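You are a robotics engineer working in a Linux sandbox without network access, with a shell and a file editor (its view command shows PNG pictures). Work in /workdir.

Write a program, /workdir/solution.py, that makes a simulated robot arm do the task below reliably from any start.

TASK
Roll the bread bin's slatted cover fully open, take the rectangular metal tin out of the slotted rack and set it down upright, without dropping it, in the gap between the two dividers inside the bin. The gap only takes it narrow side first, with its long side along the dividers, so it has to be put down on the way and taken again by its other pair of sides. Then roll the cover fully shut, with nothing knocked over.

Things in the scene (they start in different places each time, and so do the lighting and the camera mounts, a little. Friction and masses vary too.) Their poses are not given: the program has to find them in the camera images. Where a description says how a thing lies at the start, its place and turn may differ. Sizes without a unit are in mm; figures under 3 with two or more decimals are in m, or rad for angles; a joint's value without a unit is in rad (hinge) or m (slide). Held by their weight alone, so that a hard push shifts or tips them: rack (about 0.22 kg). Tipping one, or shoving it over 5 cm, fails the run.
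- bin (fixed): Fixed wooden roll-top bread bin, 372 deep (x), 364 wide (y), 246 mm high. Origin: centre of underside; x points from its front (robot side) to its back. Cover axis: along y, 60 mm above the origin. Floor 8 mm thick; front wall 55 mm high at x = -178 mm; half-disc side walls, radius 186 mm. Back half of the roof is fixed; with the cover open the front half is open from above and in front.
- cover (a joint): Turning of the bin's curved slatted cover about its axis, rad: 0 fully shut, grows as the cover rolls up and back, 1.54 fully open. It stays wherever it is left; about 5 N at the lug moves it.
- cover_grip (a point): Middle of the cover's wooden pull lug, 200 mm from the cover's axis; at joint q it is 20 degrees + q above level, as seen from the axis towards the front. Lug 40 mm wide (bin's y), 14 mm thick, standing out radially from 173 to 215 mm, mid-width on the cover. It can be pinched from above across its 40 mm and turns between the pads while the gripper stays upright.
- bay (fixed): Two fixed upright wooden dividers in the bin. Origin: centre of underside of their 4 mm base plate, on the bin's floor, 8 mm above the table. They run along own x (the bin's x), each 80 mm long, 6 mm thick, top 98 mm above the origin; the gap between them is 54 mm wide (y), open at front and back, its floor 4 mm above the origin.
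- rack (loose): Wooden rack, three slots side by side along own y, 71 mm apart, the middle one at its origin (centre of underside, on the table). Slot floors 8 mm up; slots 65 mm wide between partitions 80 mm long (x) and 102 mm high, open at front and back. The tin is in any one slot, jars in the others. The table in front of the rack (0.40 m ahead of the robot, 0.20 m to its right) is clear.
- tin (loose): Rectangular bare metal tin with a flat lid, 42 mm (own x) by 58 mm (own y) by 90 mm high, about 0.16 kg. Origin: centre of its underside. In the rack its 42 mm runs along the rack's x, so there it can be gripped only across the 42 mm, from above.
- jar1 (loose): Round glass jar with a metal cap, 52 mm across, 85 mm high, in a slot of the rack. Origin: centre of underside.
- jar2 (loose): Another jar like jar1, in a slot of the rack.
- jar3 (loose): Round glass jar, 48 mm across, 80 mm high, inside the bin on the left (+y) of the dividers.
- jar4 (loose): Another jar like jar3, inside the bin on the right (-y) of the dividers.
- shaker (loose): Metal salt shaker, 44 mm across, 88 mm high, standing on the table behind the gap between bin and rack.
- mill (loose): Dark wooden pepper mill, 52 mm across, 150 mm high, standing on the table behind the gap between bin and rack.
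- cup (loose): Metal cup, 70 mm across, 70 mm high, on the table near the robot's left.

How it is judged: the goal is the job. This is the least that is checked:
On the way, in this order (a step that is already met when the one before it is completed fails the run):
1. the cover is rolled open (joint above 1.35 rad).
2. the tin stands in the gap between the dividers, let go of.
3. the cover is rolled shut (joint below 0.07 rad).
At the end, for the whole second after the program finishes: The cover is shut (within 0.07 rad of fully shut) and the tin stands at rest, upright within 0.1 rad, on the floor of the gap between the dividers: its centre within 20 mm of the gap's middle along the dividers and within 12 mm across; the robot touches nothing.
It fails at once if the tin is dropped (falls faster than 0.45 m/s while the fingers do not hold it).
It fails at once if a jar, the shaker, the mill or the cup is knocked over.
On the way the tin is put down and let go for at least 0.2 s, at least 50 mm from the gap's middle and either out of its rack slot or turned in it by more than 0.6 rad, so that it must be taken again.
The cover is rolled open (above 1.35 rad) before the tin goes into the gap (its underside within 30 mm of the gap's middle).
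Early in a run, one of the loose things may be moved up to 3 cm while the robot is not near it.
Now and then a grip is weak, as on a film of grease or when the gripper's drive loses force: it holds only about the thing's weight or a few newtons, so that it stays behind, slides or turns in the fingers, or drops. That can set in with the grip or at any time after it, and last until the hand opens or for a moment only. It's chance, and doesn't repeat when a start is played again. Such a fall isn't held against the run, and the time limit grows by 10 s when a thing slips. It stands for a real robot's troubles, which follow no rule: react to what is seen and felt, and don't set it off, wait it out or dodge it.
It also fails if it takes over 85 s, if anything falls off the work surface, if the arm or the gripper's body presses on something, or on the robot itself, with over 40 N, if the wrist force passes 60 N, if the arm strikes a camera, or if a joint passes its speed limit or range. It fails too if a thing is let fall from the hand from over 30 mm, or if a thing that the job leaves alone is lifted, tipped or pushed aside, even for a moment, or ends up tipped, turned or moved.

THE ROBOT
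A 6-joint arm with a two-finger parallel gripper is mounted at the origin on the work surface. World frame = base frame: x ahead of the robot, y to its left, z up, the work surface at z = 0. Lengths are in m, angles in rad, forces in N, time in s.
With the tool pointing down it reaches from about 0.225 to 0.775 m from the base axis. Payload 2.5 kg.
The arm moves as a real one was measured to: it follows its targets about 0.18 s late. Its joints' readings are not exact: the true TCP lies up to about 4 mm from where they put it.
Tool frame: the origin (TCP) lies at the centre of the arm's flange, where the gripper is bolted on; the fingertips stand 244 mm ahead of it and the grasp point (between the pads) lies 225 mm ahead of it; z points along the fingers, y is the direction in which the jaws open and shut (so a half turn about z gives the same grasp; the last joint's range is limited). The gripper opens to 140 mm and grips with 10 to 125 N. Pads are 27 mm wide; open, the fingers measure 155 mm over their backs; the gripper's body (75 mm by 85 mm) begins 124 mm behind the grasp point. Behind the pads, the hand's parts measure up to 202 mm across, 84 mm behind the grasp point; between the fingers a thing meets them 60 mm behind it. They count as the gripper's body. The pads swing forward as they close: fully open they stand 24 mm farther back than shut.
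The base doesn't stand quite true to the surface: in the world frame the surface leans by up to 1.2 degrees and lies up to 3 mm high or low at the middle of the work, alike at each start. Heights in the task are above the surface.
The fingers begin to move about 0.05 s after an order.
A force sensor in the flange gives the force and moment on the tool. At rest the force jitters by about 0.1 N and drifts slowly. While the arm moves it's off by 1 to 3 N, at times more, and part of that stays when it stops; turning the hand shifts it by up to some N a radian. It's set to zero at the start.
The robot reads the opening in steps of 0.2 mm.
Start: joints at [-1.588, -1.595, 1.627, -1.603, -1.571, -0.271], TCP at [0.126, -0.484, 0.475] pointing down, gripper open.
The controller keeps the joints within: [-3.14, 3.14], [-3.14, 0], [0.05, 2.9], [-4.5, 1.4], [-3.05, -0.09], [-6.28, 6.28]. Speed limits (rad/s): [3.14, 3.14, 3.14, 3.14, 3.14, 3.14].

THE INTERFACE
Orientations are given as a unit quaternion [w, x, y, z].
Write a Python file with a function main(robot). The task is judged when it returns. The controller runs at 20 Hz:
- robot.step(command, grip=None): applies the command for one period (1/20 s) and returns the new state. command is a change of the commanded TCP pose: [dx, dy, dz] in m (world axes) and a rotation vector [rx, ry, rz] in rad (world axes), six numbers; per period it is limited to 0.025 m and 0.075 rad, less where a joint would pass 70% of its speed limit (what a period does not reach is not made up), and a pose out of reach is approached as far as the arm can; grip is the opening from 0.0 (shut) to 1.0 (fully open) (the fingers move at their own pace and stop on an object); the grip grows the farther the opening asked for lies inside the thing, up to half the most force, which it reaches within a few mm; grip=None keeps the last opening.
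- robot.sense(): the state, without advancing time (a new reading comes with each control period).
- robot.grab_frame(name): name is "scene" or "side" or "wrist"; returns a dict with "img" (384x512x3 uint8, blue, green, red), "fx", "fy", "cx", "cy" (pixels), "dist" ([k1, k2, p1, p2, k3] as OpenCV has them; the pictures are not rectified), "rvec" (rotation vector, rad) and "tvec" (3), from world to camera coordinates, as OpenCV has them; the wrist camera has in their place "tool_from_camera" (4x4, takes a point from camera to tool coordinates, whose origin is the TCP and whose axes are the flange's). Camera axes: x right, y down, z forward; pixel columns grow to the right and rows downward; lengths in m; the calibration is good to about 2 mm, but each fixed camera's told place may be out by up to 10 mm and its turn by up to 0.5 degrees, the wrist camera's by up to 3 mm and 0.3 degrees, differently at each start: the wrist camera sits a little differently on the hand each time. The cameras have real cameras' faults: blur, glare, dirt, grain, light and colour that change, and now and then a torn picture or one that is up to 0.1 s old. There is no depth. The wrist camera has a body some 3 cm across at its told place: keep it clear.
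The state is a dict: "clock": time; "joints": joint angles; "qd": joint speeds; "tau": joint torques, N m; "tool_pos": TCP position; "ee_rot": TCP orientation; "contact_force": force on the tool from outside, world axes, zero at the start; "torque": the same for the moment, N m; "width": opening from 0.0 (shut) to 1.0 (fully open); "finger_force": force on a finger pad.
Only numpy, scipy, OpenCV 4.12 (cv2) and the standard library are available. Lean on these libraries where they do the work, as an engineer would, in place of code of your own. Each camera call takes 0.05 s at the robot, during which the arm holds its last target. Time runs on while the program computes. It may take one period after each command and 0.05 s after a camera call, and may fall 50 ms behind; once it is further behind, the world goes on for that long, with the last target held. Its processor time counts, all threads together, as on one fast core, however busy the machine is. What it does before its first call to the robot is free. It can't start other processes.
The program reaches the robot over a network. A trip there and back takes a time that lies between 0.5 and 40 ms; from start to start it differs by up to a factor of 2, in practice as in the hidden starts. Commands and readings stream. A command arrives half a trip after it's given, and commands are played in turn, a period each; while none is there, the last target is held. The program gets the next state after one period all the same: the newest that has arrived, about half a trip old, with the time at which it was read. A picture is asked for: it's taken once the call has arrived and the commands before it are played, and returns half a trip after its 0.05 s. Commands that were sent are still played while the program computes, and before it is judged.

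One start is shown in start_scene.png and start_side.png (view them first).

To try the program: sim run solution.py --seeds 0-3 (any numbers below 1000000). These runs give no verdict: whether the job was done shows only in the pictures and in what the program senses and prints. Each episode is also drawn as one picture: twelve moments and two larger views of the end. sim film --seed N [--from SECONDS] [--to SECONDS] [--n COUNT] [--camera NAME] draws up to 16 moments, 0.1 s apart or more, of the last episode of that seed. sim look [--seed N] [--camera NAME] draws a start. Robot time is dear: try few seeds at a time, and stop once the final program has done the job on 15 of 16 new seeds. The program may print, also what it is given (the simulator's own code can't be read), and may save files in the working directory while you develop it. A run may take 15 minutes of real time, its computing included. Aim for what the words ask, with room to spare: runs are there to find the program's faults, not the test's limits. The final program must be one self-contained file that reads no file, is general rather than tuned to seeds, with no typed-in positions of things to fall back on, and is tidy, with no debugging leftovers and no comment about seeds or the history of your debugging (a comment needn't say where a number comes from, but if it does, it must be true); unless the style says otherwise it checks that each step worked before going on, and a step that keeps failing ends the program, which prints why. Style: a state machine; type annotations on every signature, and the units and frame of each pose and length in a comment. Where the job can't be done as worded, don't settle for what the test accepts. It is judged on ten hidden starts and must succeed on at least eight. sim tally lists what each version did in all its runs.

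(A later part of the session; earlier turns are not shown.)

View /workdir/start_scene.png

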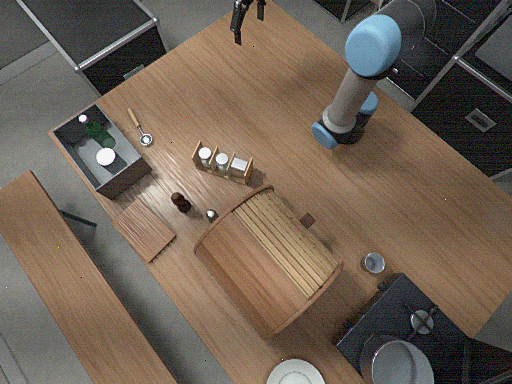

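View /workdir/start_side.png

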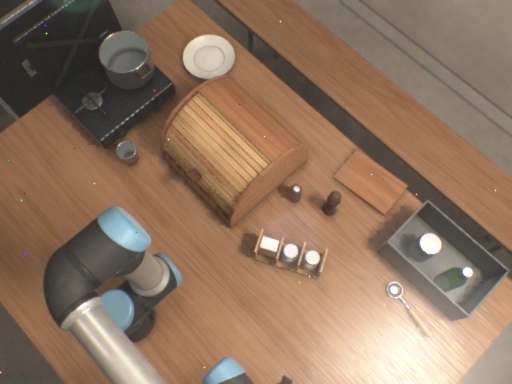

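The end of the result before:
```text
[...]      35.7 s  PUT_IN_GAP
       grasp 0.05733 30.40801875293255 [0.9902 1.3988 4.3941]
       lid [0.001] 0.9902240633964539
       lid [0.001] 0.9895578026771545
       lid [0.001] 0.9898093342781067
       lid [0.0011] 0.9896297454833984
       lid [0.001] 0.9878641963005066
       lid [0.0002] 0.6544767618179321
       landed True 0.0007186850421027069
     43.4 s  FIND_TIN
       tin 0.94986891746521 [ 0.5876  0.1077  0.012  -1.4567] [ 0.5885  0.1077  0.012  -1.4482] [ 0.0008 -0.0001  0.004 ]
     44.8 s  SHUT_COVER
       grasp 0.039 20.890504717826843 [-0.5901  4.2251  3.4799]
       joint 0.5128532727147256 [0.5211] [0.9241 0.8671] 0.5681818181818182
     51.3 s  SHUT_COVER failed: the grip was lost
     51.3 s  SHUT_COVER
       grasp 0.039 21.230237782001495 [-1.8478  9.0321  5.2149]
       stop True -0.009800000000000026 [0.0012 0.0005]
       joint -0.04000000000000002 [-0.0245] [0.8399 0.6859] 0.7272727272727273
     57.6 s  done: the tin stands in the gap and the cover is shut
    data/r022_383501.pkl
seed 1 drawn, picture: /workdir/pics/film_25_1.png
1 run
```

```bash
cd /workdir; cp solution.py solution_dbg.py; sed -i '/#DBG/d' solution.py; python3 -m pyflakes solution.py 2>&1 | head; awk 'length>115{print FNR": "length}' solution.py; cat solution.py | sed -n '1,330p'
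```

```bash
cd /workdir; sleep 1; sed -n '331,900p' solution.py
```

```text
349: 117
719: 119
733: 124
"""Put the tin from the rack into the roll-top bread bin.

Units are m, rad, N and s throughout.  The table frame is the robot's world frame, turned and
shifted slightly so that the table's surface is at z = 0.  Three kinds of pose are used:
  Place      [x, y, z, yaw]: a thing's origin and its turn about z, table frame.
  HandPose   [x, y, z, yaw, lean]: the grasp point, table frame; yaw is the heading of the
             tool's x axis; lean tips the fingers from straight down towards that axis.
  Transform  4x4 matrix; a_from_b takes a point from frame b to frame a.
Things are found by laying their known outlines on the edges in the pictures.
"""
from collections import Counter
from enum import Enum, auto
from typing import Any, Callable, Iterable, Iterator, NamedTuple, Sequence

import cv2
import numpy as np
from scipy.ndimage import uniform_filter1d
from scipy.optimize import least_squares
from scipy.spatial.transform import Rotation

Array = np.ndarray
Place = np.ndarray
HandPose = np.ndarray
Transform = np.ndarray
# (n, 3, 3): for each sample of an outline its point (m), the outline's direction there,
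# and the direction towards the brighter side.
Outline = np.ndarray

X, Y, Z = np.eye(3)
QUARTER = np.pi / 2

# Robot (m, tool frame).
PERIOD = 0.05  # s
GRASP_REACH = 0.225  # flange to grasp point
JAW_SPAN = 0.140  # full opening
HAND_HALF_SPAN = 0.065  # of the finger linkage along y, when the tin is held
JAW_PLAY = 0.018  # how much wider than a thing the jaws open to pass over it
SQUEEZE = 0.0018  # how far inside a thing the jaws are sent: firm, but slips before it jams
BUMP = 20.0  # N: more than this on a free move is a collision
FIRM = 12.0  # N on a pad: less than this is a weak grip
# What the open gripper hides in the wrist picture (pixels).
GRIPPER_SHADOW = np.array([
    (0, 248), (30, 228), (75, 225), (120, 203), (146, 203), (146, 260), (110, 295), (160, 313),
    (335, 313), (375, 295), (338, 260), (338, 203), (365, 203), (415, 240), (480, 248),
    (512, 290), (512, 384), (0, 384)])

# Calibration of the installation, from touching the table with the fingertips (world frame).
TABLE_HEIGHT = -0.0039  # m, under the base
TABLE_LEAN = (-0.0160, -0.0076, 0.0)  # rotation vector, rad
# The part of the table that is searched: its middle (Place) and half its size (m, m).
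WORK_MIDDLE = np.array([0.58, 0.0, 0.0, 0.0])
WORK_SPAN = (0.22, 0.40)
CLEAR_SPOT = np.array([0.40, -0.20, 0.0])  # m, table frame: where the task leaves room
LOOK_HEIGHT = 0.29  # m, table frame: with the grasp point here the open hand clears the bin

# Bin (m and rad, bin frame; angles are elevations seen from the cover's axis towards the front).
BIN_RADIUS = 0.186
BIN_HALF_WIDTH = 0.182
BIN_FLOOR = 0.008
AXIS = 0.060 * Z
ROOF_RADIUS = 0.183
ROOF_EDGE = 1.590  # as it shows, with the dark gap under it
COVER_RADIUS = 0.173
COVER_HALF_WIDTH = 0.167
COVER_OPEN = 1.54
AJAR = 0.15  # first guess at the joint of a cover that is about shut
LUG_ANGLE = np.radians(20)
LUG_WIDTH = 0.040
LUG_THICKNESS = 0.014
LUG_TIP = 0.213  # as its rounded end shows
PINCH_RADIUS = 0.205
PINCH_AHEAD = 0.009  # m, tool z: the lug is held this far past the grasp point, to clear the roof
PINCH_LEAN = 0.2  # rad: brings the open lug well within reach

# Bay, rack and tin (m, each in its own frame).
BOARD = (0.080, 0.006)  # top of a divider or partition
GAP_FLOOR = 0.004
DIVIDER_TOP = 0.098
DIVIDERS = (-0.030, 0.030)
SLOT_FLOOR = 0.008
PARTITION_TOP = 0.102
SLOTS = 0.071 * np.array([-1, 0, 1])
PARTITIONS = 0.071 * np.array([-1.5, -0.5, 0.5, 1.5])
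TIN_NARROW, TIN_WIDE, TIN_HEIGHT = 0.042, 0.058, 0.090
SLIP = 0.0025  # a held lid whose edge seems to move this far has slipped
SINK_PER_SLIP = 2.5  # how far the tin has sunk, per m that this edge seems to move
LID = (0.040, 0.056)  # as it shows, with its rounded rim


class Grip(NamedTuple):
    """A way to hold the tin (m and rad, tin frame)."""
    width: float  # between the pads
    height: float  # of the grasp point
    yaw: float  # of the tool's x axis


NARROW_GRIP = Grip(TIN_NARROW, 0.085, -QUARTER)  # high, so that the linkage stays above the mill
WIDE_GRIP = Grip(TIN_WIDE, 0.066, 0.0)


class StepFailed(Exception):
    """A step did not do what it should; the message says why."""


def require(condition: bool, complaint: str) -> None:
    """Fail the current step unless the condition holds."""
    if not condition:
        raise StepFailed(complaint)


# ------------------------------------------------------------------------------- geometry

def transform(shift: Sequence[float], rotvec: Sequence[float] = (0, 0, 0)) -> Transform:
    """Transform that turns by rotvec (rad) and then shifts (m)."""
    matrix = np.eye(4)
    matrix[:3, :3] = cv2.Rodrigues(np.array(rotvec, float))[0]
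    matrix[:3, 3] = shift
    return matrix


WORLD_FROM_TABLE = transform(TABLE_HEIGHT * Z, TABLE_LEAN)
TABLE_FROM_WORLD = np.linalg.inv(WORLD_FROM_TABLE)


def apply(a_from_b: Transform, points: Array) -> Array:
    """Points (m, frame b) in frame a."""
    return points @ a_from_b[:3, :3].T + a_from_b[:3, 3]


def frame_of(place: Place) -> Transform:
    """table_from_thing for a thing that stands at place."""
    return transform(place[:3], place[3] * Z)


def local(place: Place, point: Array) -> Array:
    """A point (m, table frame) in the frame of a thing that stands at place."""
    return apply(np.linalg.inv(frame_of(place)), point[:3])


def offset(place: Place, x: float = 0, y: float = 0, z: float = 0, yaw: float = 0) -> Place:
    """The place that lies at x, y, z (m) and yaw (rad) in the frame of the given one."""
    return np.r_[apply(frame_of(place), np.array([x, y, z])), place[3] + yaw]


def at_height(pose: Array, z: float) -> Array:
    """A place or hand pose, moved to the height z (m, table frame)."""
    return np.r_[pose[:2], z, pose[3:]]


def raised(pose: Array, z: float) -> Array:
    """A place or hand pose, moved up by z (m, table frame)."""
    return at_height(pose, pose[2] + z)


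def hand_at(place: Place) -> HandPose:
    """Upright hand pose with the grasp point at place and the tool's x along the place's x."""
    return np.r_[place[:4], 0]


def flange_of(pose: HandPose) -> Transform:
    """table_from_tool for a hand pose."""
    turn = Rotation.from_euler("ZXY", [pose[3], np.pi, pose[4]])
    return transform(pose[:3], turn.as_rotvec()) @ transform(-GRASP_REACH * Z)


def radial(angle: float) -> Array:
    """Unit vector (bin frame) from the cover's axis at an elevation (rad)."""
    return np.array([-np.cos(angle), 0, np.sin(angle)])


# ------------------------------------------------------------------------------- outlines

def moved(a_from_b: Transform, outline: Outline) -> Outline:
    """An outline (m, frame b) in frame a."""
    result = outline @ a_from_b[:3, :3].T
    result[:, 0] += a_from_b[:3, 3]
    return result


def line(start: Array, end: Array, bright: Array, count: int) -> Outline:
    """Samples of a straight edge (m, frame of the thing), leaving out its corners."""
    samples = np.empty((count, 3, 3))
    samples[:, 0] = start + (0.08 + 0.84 * (np.arange(count)[:, None] + 0.5) / count) * (end - start)
    samples[:, 1] = (end - start) / np.linalg.norm(end - start)
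    samples[:, 2] = bright
    return samples


def rectangle(centre: Array, size: Sequence[float], counts: Sequence[int]) -> Outline:
    """A bright level rectangle (m, frame of the thing), with counts samples along x and y."""
    a, b = size[0] / 2 * X, size[1] / 2 * Y
    return np.concatenate(
        [line(centre + s * b - a, centre + s * b + a, -s * Y, counts[0]) for s in (1, -1)]
        + [line(centre + s * a - b, centre + s * a + b, -s * X, counts[1]) for s in (1, -1)])


def boards_outline(positions: Sequence[float], top: float) -> Outline:
    """The pale tops, at height top, of boards that stand at positions along y (m, own frame)."""
    return np.concatenate([rectangle(y * Y + top * Z, BOARD, (8, 2)) for y in positions])


def lids_outline() -> Outline:
    """Rings round the three metal lids in the rack (m, rack frame)."""
    outward = [np.array([np.cos(angle), np.sin(angle), 0]) for angle in np.arange(8) * np.pi / 4]
    return np.array([[y * Y + 0.095 * Z + 0.025 * out, np.cross(Z, out), -out]
                     for y in SLOTS for out in outward])


def pads_outline() -> Outline:
    """The dark pads of the fully open gripper (m, tool frame)."""
    edges = []
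    for side in (Y, -Y):
        tip = 0.220 * Z + JAW_SPAN / 2 * side
        near, far, back = tip + 0.0131 * X, tip - 0.0126 * X, 0.0062 * side
        edges += [line(near, far, Z, 10), line(far, far - 0.03 * Z, -X, 10),
                  line(near, near + back, Z, 3), line(near + back, near + back - 0.04 * Z, X, 10)]
    return np.concatenate(edges)


def cross_line(radius: float, angle: float, bright: Array, count: int) -> Outline:
    """An edge across the cover at a radius (m) and elevation (rad), bin frame."""
    middle, half = AXIS + radius * radial(angle), COVER_HALF_WIDTH * Y
    return line(middle - half, middle + half, bright, count)


def lug_outline(joint: float, eye: Array) -> Outline:
    """Silhouette of the dark lug with the cover at joint (rad), seen from eye (m, bin frame)."""
    angle = LUG_ANGLE + joint
    root = ROOF_RADIUS if angle > ROOF_EDGE else COVER_RADIUS
    corners = np.array([AXIS + radius * radial(angle) + side * LUG_THICKNESS / 2 * radial(angle + QUARTER)
                        for radius in (root, LUG_TIP) for side in (1, -1)])
    bearing = np.arctan2(corners[:, 0] - eye[0], eye[2] - corners[:, 2])
    front, back, half = corners[bearing.argmin()], corners[bearing.argmax()], LUG_WIDTH / 2 * Y
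    return np.concatenate([line(front + half, back + half, Y, 6), line(front - half, back - half, -Y, 6),
                           line(front - half, front + half, -X, 8), line(back - half, back + half, X, 8)])


def cover_outline() -> Outline:
    """The two sides of the pale cover, about shut, and the roof's edge above it (m, bin frame)."""
    sides = [[AXIS + COVER_RADIUS * radial(angle) + s * COVER_HALF_WIDTH * Y, radial(angle + QUARTER), -s * Y]
             for s in (1, -1) for angle in np.linspace(0.6, 1.5, 14)]
    return np.concatenate([sides, cross_line(ROOF_RADIUS, ROOF_EDGE, -X, 24)])


COVER_OUTLINE = cover_outline()
BAY_OUTLINE = boards_outline(DIVIDERS, DIVIDER_TOP)
RACK_OUTLINE = boards_outline(PARTITIONS, PARTITION_TOP)
TIN_OUTLINE = rectangle(TIN_HEIGHT * Z, LID, (7, 9))


# ------------------------------------------------------------------------------- vision

class View:
    """An undistorted picture with the pose of its camera."""

    def __init__(self, frame: dict[str, Any], camera_from_table: Transform) -> None:
        self.matrix = np.array([[frame["fx"], 0, frame["cx"]], [0, frame["fy"], frame["cy"]], [0, 0, 1]])
        self.camera_from_table = camera_from_table
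        self.eye = np.linalg.inv(camera_from_table)[:3, 3]  # m, table frame
        image = cv2.undistort(frame["img"], self.matrix, frame["dist"]).astype(np.float32)
        blue, green, red = cv2.split(cv2.GaussianBlur(image, (0, 0), 0.7) + 8)
        solid = np.ones((7, 7))  # closing with this wipes out the lines between the slats
        self.channels = {  # scaled so that a step of 1 is a clear edge
            "light": np.sqrt(green),
            # the cover from the redder wood round it, even in shade
            "pale": cv2.morphologyEx(0.3 * np.sqrt(green) + 10 * np.log(green / red), cv2.MORPH_CLOSE, solid),
            # any other wood from the lug, even in glare
            "warm": np.sqrt(cv2.morphologyEx(np.maximum(red + green - 2 * blue, 0) + 8, cv2.MORPH_CLOSE, solid)),
            # a metal lid from wood, which its own sides mirror too
            "metal": 0.25 * np.sqrt(blue) + 5 * np.log(blue / red)}

    def hide(self, polygon: Array) -> None:
        """Leave a part of the picture (pixels) out of all measurements."""
        hidden = cv2.fillPoly(np.zeros(self.channels["light"].shape, np.uint8), [polygon], 1) > 0
        for channel in self.channels.values():
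            channel[hidden] = np.nan

    def project(self, points: Array) -> Array:
        """Pixels of points (m, table frame)."""
        rays = apply(self.camera_from_table, points) @ self.matrix.T
        return rays[..., :2] / rays[..., 2:]

    def sample(self, channel: str, pixels: Array) -> Array:
        """Values at an (n, m, 2) array of pixels; NaN where nothing is seen."""
        return cv2.remap(self.channels[channel], pixels.astype(np.float32), None, cv2.INTER_LINEAR,
                         borderValue=np.nan)

    def contrast(self, channel: str, outline: Outline, spread: float, shifts: Array) -> Array:
        """How well (-1 to 1) an outline shows after each of the shifts (m, table frame).

        The picture is compared spread (m) to either side of the outline.
        """
        ray_shifts = (self.matrix @ self.camera_from_table[:3, :3] @ shifts.T).astype(np.float32)
        sides = []
        for sign in (1, -1):
            points = apply(self.camera_from_table, outline[:, 0] + sign * spread * outline[:, 2])
            u, v, depth = map(np.add.outer, ray_shifts, (self.matrix @ points.T).astype(np.float32))
            sides.append(self.sample(channel, cv2.merge([u / depth, v / depth])))
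        return cv2.patchNaNs(np.tanh(sides[0] - sides[1]), 0).mean(axis=1)

    def match(self, channel: str, outline: Outline, reach: float) -> tuple[Array, Array, Array]:
        """The strongest edge within reach (pixels) across each sample of an outline (table frame).

        Returns its pixel, its normal, and whether there was one.
        """
        pixels = self.project(outline[:, 0])
        along, bright = (self.project(outline[:, 0] + 1e-3 * outline[:, k]) - pixels for k in (1, 2))
        along /= np.linalg.norm(along, axis=1, keepdims=True)
        normal = along[:, ::-1] * (1, -1)
        normal *= np.sign(np.sum(normal * bright, axis=1, keepdims=True))
        steps = np.arange(-reach - 1, reach + 1.1, 0.25)
        across = pixels[:, None] + steps[:, None] * normal[:, None]
        profile = np.mean([self.sample(channel, across + k * along[:, None]) for k in (-1, 0, 1)], axis=0)
        rise = np.nan_to_num(profile[:, 8:] - profile[:, :-8])
        best = rise.argmax(axis=1)
        found = (rise.max(axis=1) > 0.4) & (best > 0) & (best < rise.shape[1] - 1)
        return pixels + steps[4:-4][best, None] * normal, normal, found & np.isfinite(profile).all(axis=1)


def search(views: Sequence[View], channel: str, outline: Outline, centre: Place,
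           span: Sequence[float], step: float, yaw_step: float = 0.02) -> tuple[Place, float]:
    """The place at which an outline (m, own frame) shows best, and its contrast there.

    The grid reaches span (m, m, rad; along the centre's own x, y and yaw) to either side
    of centre, in steps of step (m) and yaw_step (rad).
    """
    xs, ys, yaws = (size * np.arange(-round(half / size), round(half / size) + 1)
                    for half, size in zip(span, (step, step, yaw_step)))
    shifts = np.stack(np.meshgrid(xs, ys, [0]), axis=-1).reshape(-1, 3) @ frame_of(centre)[:3, :3].T
    scores = np.array([
```

```text
        np.mean([view.contrast(channel, moved(frame_of(offset(centre, yaw=yaw)), outline), step, shifts)
                 for view in views], axis=0) for yaw in yaws])
    turn, shift = np.unravel_index(scores.argmax(), scores.shape)
    return centre + np.r_[shifts[shift], yaws[turn]], float(scores.max())


def fit(views: Sequence[View], channel: str, model: Callable[[Array, View], Outline], guess: Array,
        doubt: Sequence[float], reaches: Sequence[float] = (3, 2, 1.5)) -> tuple[Array, float]:
    """Parameters that lay model's outline (m, table frame) on the edges in the views.

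    doubt is the standard deviation of each parameter about guess.  Also returns the share
    of the outline that lies within a pixel of an edge, in the view that shows it best.
    """
    change = np.zeros(len(guess))  # in units of doubt
    for reach in reaches:
        matches = [view.match(channel, model(guess + change * doubt, view), reach) for view in views]

        def misses(trial: Array) -> list[Array]:
            return [np.sum((view.project(model(guess + trial * doubt, view)[:, 0]) - pixels) * normal, axis=1)[found]
                    for view, (pixels, normal, found) in zip(views, matches)]

        change = least_squares(lambda trial: np.concatenate([*misses(trial), trial / 2]), change,
                               loss="soft_l1", f_scale=0.5, max_nfev=5).x
    share = max(np.sum(np.abs(miss) < 1) for miss in misses(change)) / len(matches[0][0])
    return guess + change * doubt, float(share)


def fit_place(views: Sequence[View], channel: str, outline: Outline, guess: Place,
              height_doubt: float = 0.003, reaches: Sequence[float] = (3, 2, 1.5)) -> tuple[Place, float]:
    """Refine the place of a thing whose height is known, and tell what share of it was seen.

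    Its apparent height may be out by height_doubt (m), which takes up the error in the
    camera's scale, and its bright parts may look swollen.
    """
    def model(p: Array, _: View) -> Outline:
        swollen = outline.copy()
        swollen[:, 0] -= p[4] * outline[:, 2]
        return moved(frame_of(p), swollen)

    found, share = fit(views, channel, model, np.r_[guess, 0], (0.004, 0.004, height_doubt, 0.05, 0.0007), reaches)
    return at_height(found[:4], guess[2]), share


def fit_tin(views: Sequence[View], guess: Place) -> tuple[Place, float]:
    """Refine the place of the upright tin, whose lid is too small to tell its distance by."""
    return fit_place(views, "metal", TIN_OUTLINE, guess, 1e-5, (4, 2.5, 1.5))


# ------------------------------------------------------------------------------- robot

class Arm:
    """Moves the hand along smooth, force-guarded paths and takes the pictures."""

    def __init__(self, robot: Any) -> None:
        self.robot = robot
        self.state = robot.sense()
        self.target = np.array([0, 0, 0, -QUARTER, 0])  # the commanded HandPose
        self.target = self.pose()
        self.sent = WORLD_FROM_TABLE @ self.flange()  # the commanded world_from_tool
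        self.mount_error = np.eye(4)  # told wrist camera frame from the true one
        self.held: float | None = None  # width (m) of what is between the pads

    def flange(self) -> Transform:
        """The measured table_from_tool."""
        turn = Rotation.from_quat(self.state["ee_rot"], scalar_first=True)
        return TABLE_FROM_WORLD @ transform(self.state["tool_pos"], turn.as_rotvec())

    def pose(self) -> HandPose:
        """The measured hand pose."""
        flange = self.flange()
        yaw = np.arctan2(flange[0, 1], -flange[1, 1])
        yaw += 2 * np.pi * np.round((self.target[3] - yaw) / (2 * np.pi))
        return np.r_[apply(flange, GRASP_REACH * Z), yaw, np.arcsin(flange[2, 0])]

    def force(self) -> Array:
        """Force on the tool (N, table frame)."""
        return TABLE_FROM_WORLD[:3, :3] @ self.state["contact_force"]

    def opening(self) -> float:
        """Distance between the pads (m)."""
        return self.state["width"] * JAW_SPAN

    def step(self, pose: HandPose, opening: float | None = None) -> None:
        """Command a hand pose, and an opening (m) if given, for one period."""
        flange = WORLD_FROM_TABLE @ flange_of(pose)
        turn = cv2.Rodrigues(flange[:3, :3] @ self.sent[:3, :3].T)[0].ravel()
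        grip = None if opening is None else opening / JAW_SPAN
        self.state = self.robot.step(np.r_[flange[:3, 3] - self.sent[:3, 3], turn], grip)
        self.target, self.sent = pose.copy(), flange

    def path(self, poses: Sequence[HandPose], speed: float) -> Array:
        """One hand pose a period through poses, with rounded corners, at up to speed (m/s)."""
        corners = np.array([self.target, *poses])
        legs = np.diff(corners, axis=0)
        travel = np.linalg.norm(legs[:, :3], axis=1) + GRASP_REACH * np.abs(legs[:, 4])
        turn = np.linalg.norm(legs[:, 3:], axis=1)
        times = np.r_[0, np.cumsum(np.maximum(travel / speed, turn / 1.3) + 1e-6)]
        window = 5 if speed > 0.1 else 1
        ticks = PERIOD * np.arange(1 - window // 2, np.ceil(times[-1] / PERIOD) + window // 2 + 1)
        straight = np.stack([np.interp(ticks, times, column) for column in corners.T], axis=1)
        return uniform_filter1d(straight, window, axis=0, mode="nearest")

    def follow(self, path: Iterable[HandPose], limit: float = BUMP, opening: float | None = None,
               firm: bool = False) -> None:
        """Command one pose a period, with the jaws going to opening (m) if that is given.

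        Stops and fails at a push of over limit (N), when a held thing is lost and, if firm
        is set, as soon as the grip weakens.
        """
        rest = self.force()
        for pose in path:
            self.step(pose, opening)
            push = self.force() - rest
            if np.linalg.norm(push) > limit:
                self.halt(0.002 * push / np.linalg.norm(push))
                raise StepFailed(f"the hand met a force of {np.linalg.norm(push):.0f} N")
            if self.held is not None and self.empty():
                self.held = None
                self.halt(np.zeros(3))
                raise StepFailed("the grip was lost")
            if firm and self.state["finger_force"] < FIRM:
                self.halt(np.zeros(3))
                raise StepFailed("the grip has gone weak")

    def move(self, *poses: HandPose, speed: float = 0.38, limit: float = BUMP, opening: float | None = None,
             firm: bool = False, wait: bool = True) -> None:
        """Follow a path through poses at up to speed (m/s); wait for the arm unless told not to."""
        self.follow(self.path(poses, speed), limit, opening, firm)
        if wait:
            self.follow(self.catch_up(), limit, opening, firm)

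    def catch_up(self) -> Iterator[HandPose]:
        """The present target, for as long as the arm is still on its way to it."""
        for _ in range(16):
            if np.all(np.abs(self.pose() - self.target) < (3e-4, 3e-4, 3e-4, 2e-3, 2e-3)):
                return
            yield self.target

    def halt(self, back: Array) -> None:
        """Take the target back to where the hand is, shifted by back (m, table frame)."""
        stop = self.pose() + np.r_[back, 0, 0]
        lead = np.abs(stop - self.target) / (0.013, 0.013, 0.013, 0.05, 0.02)  # periods needed
        for pose in np.linspace(self.target, stop, int(lead.max()) + 2)[1:]:
            self.step(pose)

    def feel(self, path: Iterable[HandPose], against: Array, limit: float) -> bool:
        """Follow a slow path; tell whether a force of limit (N) along against (table frame) stopped it."""
        rest = self.force()
        for pose in path:
            self.follow([pose])
            if (self.force() - rest) @ against > limit:
                self.halt(0.0002 * against)
                return True
        return False

    def set_jaws(self, opening: float) -> None:
        """Send the fingers to an opening (m), and wait until they stop."""
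        self.held = None
        for count in range(25):
            before = self.opening()
            self.step(self.target, opening)
            if abs(self.opening() - opening) < 0.0004 or (count >= 3 and abs(self.opening() - before) < 0.0003):
                return

    def grasp(self, width: float) -> None:
        """Close the fingers on something of this width (m)."""
        self.set_jaws(width - SQUEEZE)
        self.step(self.target)
        require(self.state["finger_force"] > FIRM and abs(self.opening() - width) < 0.004,
                "the fingers closed without a firm grip")
        self.held = width

    def empty(self) -> bool:
        """Whether the fingers have closed past where the held thing was."""
        return self.state["finger_force"] < 2 and self.opening() < self.held - SQUEEZE + 0.0005

    def fixed_view(self, name: str) -> View:
        """A picture from a fixed camera."""
        frame = self.robot.grab_frame(name)
        return View(frame, transform(frame["tvec"], frame["rvec"]) @ WORLD_FROM_TABLE)

    def wrist_view(self) -> View:
        """A picture from the wrist camera."""
        frame = self.robot.grab_frame("wrist")
        self.state = self.robot.sense()
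        view = View(frame, np.linalg.inv(self.flange() @ frame["tool_from_camera"] @ self.mount_error))
        if self.opening() > 0.95 * JAW_SPAN:
            view.hide(GRIPPER_SHADOW)
        return view

    def look(self) -> list[View]:
        """Two wrist pictures of the arm at rest, since either may be torn or stale."""
        return [self.wrist_view(), self.wrist_view()]

    def calibrate_wrist(self) -> None:
        """Correct the wrist camera's told mount by where it sees the open pads."""
        frames = [self.robot.grab_frame("wrist") for _ in range(2)]
        views = [View(frame, np.eye(4)) for frame in frames]
        pads = moved(np.linalg.inv(frames[0]["tool_from_camera"]), pads_outline())  # told camera frame
        start, _ = search(views, "light", pads, np.zeros(4), (0.006, 0.006, 0), 0.001)
        error, share = fit(views, "light", lambda p, _: moved(transform(p[:3], p[3:]), pads),
                           np.r_[start[:3], 0, 0, 0], [0.002] * 6)
        require(share > 0.5, "the wrist camera does not see the pads")
        self.mount_error = np.linalg.inv(transform(error[:3], error[3:]))


# ------------------------------------------------------------------------------- task

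class State(Enum):
    """The steps of the job; each is done by the method of Job that has its name."""
    SURVEY = auto()
    FIND_BIN = auto()
    OPEN_COVER = auto()
    FIND_GAP = auto()
    FIND_RACK = auto()
    TAKE_FROM_RACK = auto()
    FIND_TIN = auto()
    PUT_IN_GAP = auto()
    LET_GO = auto()
    SHUT_COVER = auto()
    DONE = auto()


# Where to go on after a state has failed; the other states are simply tried again.
AFTER_FAILURE = {State.TAKE_FROM_RACK: State.LET_GO, State.PUT_IN_GAP: State.LET_GO}
MAX_FAILURES = 4  # of any one state


class Job:
    """The state machine: each state is a method that checks its work and returns the next state."""

    def __init__(self, robot: Any) -> None:
        self.arm = Arm(robot)
        self.bin: Place
        self.bay: Place
        self.rack: Place
        self.tin: Place  # where it was last seen or let go
        self.joint = AJAR  # rad: the cover, as last seen
        self.grip = NARROW_GRIP  # how the tin was last taken
        self.lid_at = 0.0  # m, tool x: where the lid was seen just after it was taken
        self.way_back: list[HandPose] = []  # leads the held tin to just above a free surface

    def run(self) -> None:
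        """Work through the states; a state that keeps failing ends the program."""
        state, failures = State.SURVEY, Counter()
        while state is not State.DONE:
            self.report(state.name)
            try:
                state = getattr(self, state.name.lower())()
            except StepFailed as reason:
                self.report(f"{state.name} failed: {reason}")
                failures[state] += 1
                if failures[state] == MAX_FAILURES:
                    self.report(f"giving up: {state.name} failed {MAX_FAILURES} times")
                    return
                state = AFTER_FAILURE.get(state, state)
        self.report("done: the tin stands in the gap and the cover is shut")

    def report(self, text: str) -> None:
        """Print a line with the robot's time."""
        print(f"{self.arm.state['clock']:5.1f} s  {text}")

    # --- finding the bin

    def survey(self) -> State:
        """Find the bin and the rack roughly, with the fixed cameras."""
        views = [self.arm.fixed_view(name) for name in ("scene", "side")]
        self.arm.calibrate_wrist()
        self.bin, bin_score = search(views, "pale", COVER_OUTLINE, WORK_MIDDLE, (*WORK_SPAN, 0.4), 0.008, 0.05)
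        self.rack, rack_score = search(views, "metal", lids_outline(), WORK_MIDDLE, (*WORK_SPAN, 0.7), 0.008, 0.1)
        require(bin_score > 0.4, "the bin is not in sight")
        require(rack_score > 0.45, "the rack is not in sight")
        return State.FIND_BIN

    def find_bin(self) -> State:
        """Measure the bin and its cover with the wrist camera, from above and from in front."""
        arm = self.arm
        arm.move(at_height(arm.target, 0.33), hand_at(offset(self.bin, -0.13, 0, 0.37)))
        views = arm.look()
        place, score = search(views, "pale", COVER_OUTLINE, self.bin, (0.036, 0.036, 0.12), 0.003)
        place, share = fit(views, "pale", lambda p, _: moved(frame_of(p), COVER_OUTLINE), place,
                           (0.004, 0.004, 0.001, 0.03), (4, 3, 2))
        require(score > 0.4 and share > 0.4, "the cover is not where the fixed cameras saw it")
        self.bin, self.joint = at_height(place, 0), AJAR
        arm.move(at_height(self.before_lug(), 0.30), self.before_lug())
        views += arm.look()

        def model(p: Array, view: View) -> Outline:
            return moved(frame_of(p), np.concatenate([COVER_OUTLINE, lug_outline(p[4], local(p, view.eye))]))

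        found, share = fit(views, "pale", model, np.r_[self.bin, self.see_joint(views[2:])],
                           (0.002, 0.002, 0.002, 0.01, 0.02))
        require(share > 0.4, "the two views of the cover disagree")
        self.bin, self.joint = at_height(found[:4], 0), found[4]
        return State.OPEN_COVER

    # --- the cover

    def at_lug(self, joint: float) -> HandPose:
        """The hand pose that pinches the lug with the cover at joint (rad)."""
        fingers = np.array([np.sin(PINCH_LEAN), 0, -np.cos(PINCH_LEAN)])  # bin frame
        point = AXIS + PINCH_RADIUS * radial(LUG_ANGLE + joint) - PINCH_AHEAD * fingers  # bin frame
        return np.r_[offset(self.bin, *point), PINCH_LEAN]

    def over_lug(self) -> HandPose:
        """The hand pose from which the lug is approached."""
        return raised(self.at_lug(self.joint), 0.05)

    def before_lug(self) -> HandPose:
        """The hand pose from which the lug is seen against the cover or the roof."""
        return np.r_[offset(self.over_lug()[:4], -0.08 * np.cos(self.joint)), PINCH_LEAN]

    def see_joint(self, views: Sequence[View]) -> float:
        """The cover's joint (rad), near the last one known, from its lug and its front edge."""
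        def model(p: Array, view: View) -> Outline:
            edge = cross_line(COVER_RADIUS, p[0], X, 16)
            return moved(frame_of(self.bin), np.concatenate([edge, lug_outline(p[0], local(self.bin, view.eye))]))

        joints = np.arange(max(self.joint - 0.35, -0.09), min(self.joint + 0.35, COVER_OPEN + 0.09), 0.01)
        channels = ("warm", "pale")
        scores = np.array([[views[-1].contrast(channel, model([joint], views[-1]), 0.0035, np.zeros((1, 3)))[0]
                            for channel in channels] for joint in joints])
        best = scores.sum(axis=1).argmax()
        joint, share = fit(views, channels[scores[best].argmax()], model, joints[[best]], [0.03], (5, 3))
        require(scores[best].max() > 0.35, "the lug is not in sight")
        return float(joint[0])

    def pull_lug(self, goal: float, way: int) -> bool:
        """Pinch the lug and lead it to goal (rad); tell whether the end stop was felt.

        way is 1 to open and -1 to shut.  The lug rolls between the pads, so the hand gives
        way to forces across the arc.
        """
        arm = self.arm
        arm.move(self.over_lug(), opening=LUG_WIDTH + JAW_PLAY, wait=False)
        arm.move(self.at_lug(self.joint), speed=0.12, opening=LUG_WIDTH + JAW_PLAY)
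        rest = arm.force()
        arm.grasp(LUG_WIDTH)
        table_from_bin = frame_of(self.bin)[:3, :3]
        give = np.zeros(2)  # m: outwards from the axis, and along the bin's y
        # Pinched end on, the lug turns about its tip: this far (m, bin frame) from the pinch.
        start, pivot = radial(LUG_ANGLE + self.joint), (LUG_TIP - PINCH_RADIUS) * np.sin(self.joint) ** 2

        def yielding(joints: Array) -> Iterator[HandPose]:
            for joint in joints:
                self.joint = joint
                across = np.array([radial(LUG_ANGLE + joint), Y]) @ table_from_bin.T
                push = across @ (arm.force() - rest)
                give[:] = np.clip(give + 2e-5 * (push - np.clip(push, -2, 2)), (-0.003, -0.008), 0.008)
                shift = give @ across + pivot * (across[0] - table_from_bin @ start)
                yield self.at_lug(joint) + np.r_[shift, 0, 0]

        near = goal - 0.045 * way
        steady = np.linspace(self.joint, near, int(abs(near - self.joint) / 0.03) + 2)
        arm.follow(yielding(uniform_filter1d(np.pad(steady, (2, 6), "edge"), 5, mode="nearest")), limit=35)
        back = -way * table_from_bin @ radial(LUG_ANGLE + goal + QUARTER)
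        hit = arm.feel(yielding(np.arange(near, goal + 0.09 * way, 0.0022 * way)), back, 5)
        return hit

    def roll_cover(self, goal: float, way: int) -> None:
        """Roll the cover to its end stop at goal (rad), let go, and see where it stays."""
        try:
            stopped = self.pull_lug(goal, way)
        finally:
            self.arm.set_jaws(LUG_WIDTH + JAW_PLAY)
            self.arm.move(raised(self.arm.target, 0.04), self.before_lug(), speed=0.25, opening=JAW_SPAN)
            self.joint = self.see_joint(self.arm.look())
        require(stopped, "the cover's end stop was not felt")
        require((goal - self.joint) * way < 0.055, f"the cover stayed at {self.joint:.2f} rad")

    def open_cover(self) -> State:
        """Roll the cover fully open."""
        self.roll_cover(COVER_OPEN, 1)
        return State.FIND_GAP

    def shut_cover(self) -> State:
        """Roll the cover fully shut."""
        hover = self.over_lug()
        self.arm.move(at_height(self.arm.target, hover[2]), hover, wait=False)
        self.roll_cover(0.0, -1)
        return State.DONE

    # --- finding the gap, the rack and the tin

    def find_gap(self) -> State:
        """Measure the dividers, with the hand turned as it will be when it brings the tin."""
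        self.arm.move(hand_at(offset(self.bin, -0.11, 0, LOOK_HEIGHT, -QUARTER)))
        views = self.arm.look()
        bay, score = search(views, "light", BAY_OUTLINE, offset(self.bin, -0.09, 0, BIN_FLOOR), (0.06, 0.12, 0), 0.002)
        self.bay, share = fit_place(views, "light", BAY_OUTLINE, bay)
        self.bay[3] = self.bin[3]
        require(score > 0.5 and share > 0.5, "the dividers are not in sight")
        return State.FIND_RACK

    def find_rack(self) -> State:
        """Measure the rack, and find the slot that holds the tin."""
        self.arm.move(hand_at(offset(self.rack, z=LOOK_HEIGHT, yaw=-QUARTER)), opening=JAW_SPAN)
        views = self.arm.look()
        rack, _ = search(views[1:], "metal", lids_outline(), self.rack, (0.06, 0.06, 0.4), 0.006, 0.1)
        rack, score = search(views[1:], "light", RACK_OUTLINE, rack, (0.024, 0.016, 0.2), 0.002)
        self.rack, share = fit_place(views, "light", RACK_OUTLINE, rack)
        require(score > 0.5 and share > 0.5, "the rack's partitions are not in sight")
        slots = [search(views, "metal", TIN_OUTLINE, offset(self.rack, 0, y, SLOT_FLOOR), (0.036, 0.004, 0.15), 0.002, 0.05)
                 for y in SLOTS]
        tin, contrast = max(slots, key=lambda slot: slot[1])
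        self.tin, share = fit_tin(views, tin)
        require(contrast > 0.7 and share > 0.75, "the tin is in none of the slots")
        return State.TAKE_FROM_RACK

    def in_bin(self, place: Array, margin: float = 0) -> bool:
        """Whether a place (table frame) is over the bin, or within margin (m) of that."""
        return bool(np.all(np.abs(local(self.bin, place)[:2]) < BIN_RADIUS + margin))

    def standing(self, place: Place) -> Place:
        """A place moved onto the surface under it: the gap's floor, the bin's floor or the table."""
        in_gap = np.all(np.abs(local(self.bay, place)[:2]) < (BOARD[0] / 2, DIVIDERS[1]))
        return at_height(place, BIN_FLOOR * self.in_bin(place) + GAP_FLOOR * in_gap)

    def find_tin(self) -> State:
        """Rise from the tin, see where it stands, and choose what is to be done with it."""
        arm = self.arm
        height = LOOK_HEIGHT if self.in_bin(self.tin, 0.1) else 0.18
        if np.all(np.abs(local(self.rack, self.tin)[:2]) < (0.05, PARTITIONS[-1])):
            arm.move(at_height(arm.target, LOOK_HEIGHT), wait=False)
            return State.FIND_RACK
        arm.move(at_height(arm.target, height), wait=False)
        arm.move(hand_at(at_height(self.tin, height)), opening=JAW_SPAN)
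        views = arm.look()
        tin = self.standing(self.tin)
        for span, yaw_step in (((0.02, 0.02, 0.2), 0.05), ((0.1, 0.1, QUARTER), 0.08)):  # close by, then all round
            found, score = search(views[1:], "metal", TIN_OUTLINE, tin, span, 0.002, yaw_step)
            found, share = fit_tin(views, self.standing(found))
            if score > 0.7 and share > 0.75:
                self.tin = found
                in_place = np.all(np.abs(local(self.bay, found)[:2]) < (0.012, 0.008))
                return State.SHUT_COVER if in_place else State.PUT_IN_GAP
        raise StepFailed("no upright tin is in sight")

    # --- handling the tin

    def see_lid(self) -> float:
        """How far the held lid's far edge seems out of place (m, tool x); infinite if it is not seen.

        The camera sees that edge at a slant, so it moves whether the tin turns or sinks.
        """
        views = [self.arm.wrist_view()]
        hand = offset(self.arm.pose()[:4], z=-self.grip.height)
        lid = moved(transform((0, 0, 0), -self.grip.yaw * Z), rectangle(TIN_HEIGHT * Z, LID, (12, 14)))
        edge = lid[lid[:, 2] @ X > 0.5]
        seen, score = search(views, "metal", edge, offset(hand, 0.006), (0.01, 0, 0), 0.002)
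        shift, _ = fit(views, "metal", lambda p, _: moved(frame_of(offset(hand, p[0])), edge),
                       local(hand, seen)[:1], [0.004], (4, 2.5))
        return float(shift[0]) if score > 0.3 else np.inf

    def slip(self) -> float:
        """How far the lid seems to have moved (m, tool x); a second picture must confirm a slip."""
        shift = self.see_lid() - self.lid_at
        return shift if abs(shift) < SLIP else min(shift, self.see_lid() - self.lid_at, key=abs)

    def pick(self, grip: Grip) -> None:
        """Come down on the tin and grasp it."""
        self.grip, self.way_back = grip, []
        hand = hand_at(offset(self.tin, z=grip.height, yaw=grip.yaw))
        self.arm.move(at_height(hand, max(self.arm.target[2] - 0.05, hand[2] + 0.09)), raised(hand, 0.055),
                      opening=grip.width + JAW_PLAY, wait=False)
        self.arm.move(hand, speed=0.15, limit=12)
        self.arm.grasp(grip.width)
        self.lid_at = float(np.median([self.see_lid() for _ in range(3)]))
        require(abs(self.lid_at) < 0.0045, "the tin does not sit squarely in the fingers")

    def carry(self, *poses: HandPose, speed: float, limit: float = BUMP) -> float:
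        """Carry the tin through poses at up to speed (m/s); return its slip, which must be small."""
        self.arm.move(*poses, speed=speed, limit=limit, firm=True)
        slip = self.slip()
        require(abs(slip) < SLIP, "the tin has slipped in the fingers")
        return slip

    def release(self) -> None:
        """Open the fingers, noting where the tin is left."""
        self.tin = offset(self.arm.target[:4], z=-self.grip.height, yaw=-self.grip.yaw)
        self.arm.set_jaws(self.grip.width + JAW_PLAY)

    def set_down(self, hand: HandPose, slip: float) -> None:
        """Lower the tin until it stands: at this hand pose, or higher after a slip (m, tool x)."""
        self.arm.move(raised(hand, 0.004 + SINK_PER_SLIP * np.clip(slip, 0, 0.014)), speed=0.12, limit=10)
        landed = self.arm.feel(self.arm.path([raised(hand, -0.005)], 0.008), Z, 3.5)
        self.way_back = []
        require(landed, "the tin was not felt to land")
        self.release()

    def take_from_rack(self) -> State:
        """Take the tin out of its slot and stand it on the clear table in front of the rack.

        It leaves by the slot's open front, so that it is never far above the table, unless
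        the bin is in the way of that.
        """
        self.tin[3] = self.rack[3]
        self.pick(NARROW_GRIP)

        def holding(x: float, y: float, z: float) -> HandPose:
            """The hand pose that has the tin's underside at x, y, z (m, rack frame)."""
            return hand_at(offset(self.rack, x, y, z + self.grip.height, self.grip.yaw))

        x, y, _ = local(self.rack, self.tin)
        slot, outside, low, high = SLOTS[np.abs(SLOTS - y).argmin()], -0.09, 0.017, PARTITION_TOP + 0.02
        spot = np.minimum(local(self.rack, CLEAR_SPOT)[:2], (-0.14, np.inf))
        room = -local(self.bin, offset(self.rack, outside - HAND_HALF_SPAN, slot))[1] - BIN_HALF_WIDTH
        self.carry(holding(x, slot, low), speed=0.06, limit=10)
        if room > 0.045:
            self.arm.move(holding(outside, slot, low), speed=0.12, limit=10, wait=False)
        else:
            self.way_back = [holding(x, slot, low)]
            self.arm.move(holding(x, slot, high), speed=0.15, limit=10, wait=False)
            self.way_back = [holding(*spot, high), holding(*spot, 0.04)]
            self.arm.move(*self.way_back, speed=0.25, wait=False)
            self.way_back = []
        self.set_down(holding(*spot, 0), self.carry(holding(*spot, low), speed=0.2))
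        return State.FIND_TIN

    def put_in_gap(self) -> State:
        """Take the tin by its other pair of sides and stand it between the dividers.

        It travels low over the table as far as the bin, and enters along the dividers.
        """
        self.pick(WIDE_GRIP)
        gap = hand_at(offset(self.bay, z=GAP_FLOOR + self.grip.height, yaw=-QUARTER))
        low, high = self.arm.target[2] + 0.02, gap[2] + DIVIDER_TOP + 0.015
        self.carry(at_height(self.arm.target, low), speed=0.08, limit=10)
        if self.in_bin(self.tin):
            way_in = [self.arm.target, at_height(self.arm.target, high)]
        else:
            corners = ([offset(self.bin, -BIN_RADIUS, -BIN_HALF_WIDTH)]
                       + [offset(self.rack, -BOARD[0] / 2, y) for y in PARTITIONS[[0, -1]]])
            lane = min(self.tin[0], *(corner[0] - 0.075 for corner in corners))  # m, table x: clear of both
            foot = np.r_[lane, offset(self.bin, -BIN_RADIUS, -0.14)[1], low, gap[3:]]
            self.carry(np.r_[lane, self.arm.target[1:]], foot, speed=0.25)
            front = hand_at(offset(self.bin, -BIN_RADIUS - 0.03, local(self.bin, gap)[1], high, -QUARTER))
            way_in = [foot, at_height(0.65 * foot + 0.35 * front, high), front]
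        self.way_back = way_in[::-1]
        self.arm.move(*way_in, at_height(gap, high), speed=0.3)
        self.way_back.insert(0, at_height(gap, high))
        self.set_down(gap, self.slip())
        return State.FIND_TIN

    def let_go(self) -> State:
        """After a mishap: stand the tin on a free surface if it is still held, and open the hand."""
        arm = self.arm
        if arm.held is not None:
            if self.way_back:
                arm.move(*self.way_back, speed=0.2)
                self.way_back = []
            arm.feel(arm.path([at_height(arm.target, self.grip.height - 0.003)], 0.012), Z, 3.5)
        self.release()
        return State.FIND_TIN


def main(robot: Any) -> None:
    """Do the job with this robot."""
    cv2.setNumThreads(1)
    Job(robot).run()
```

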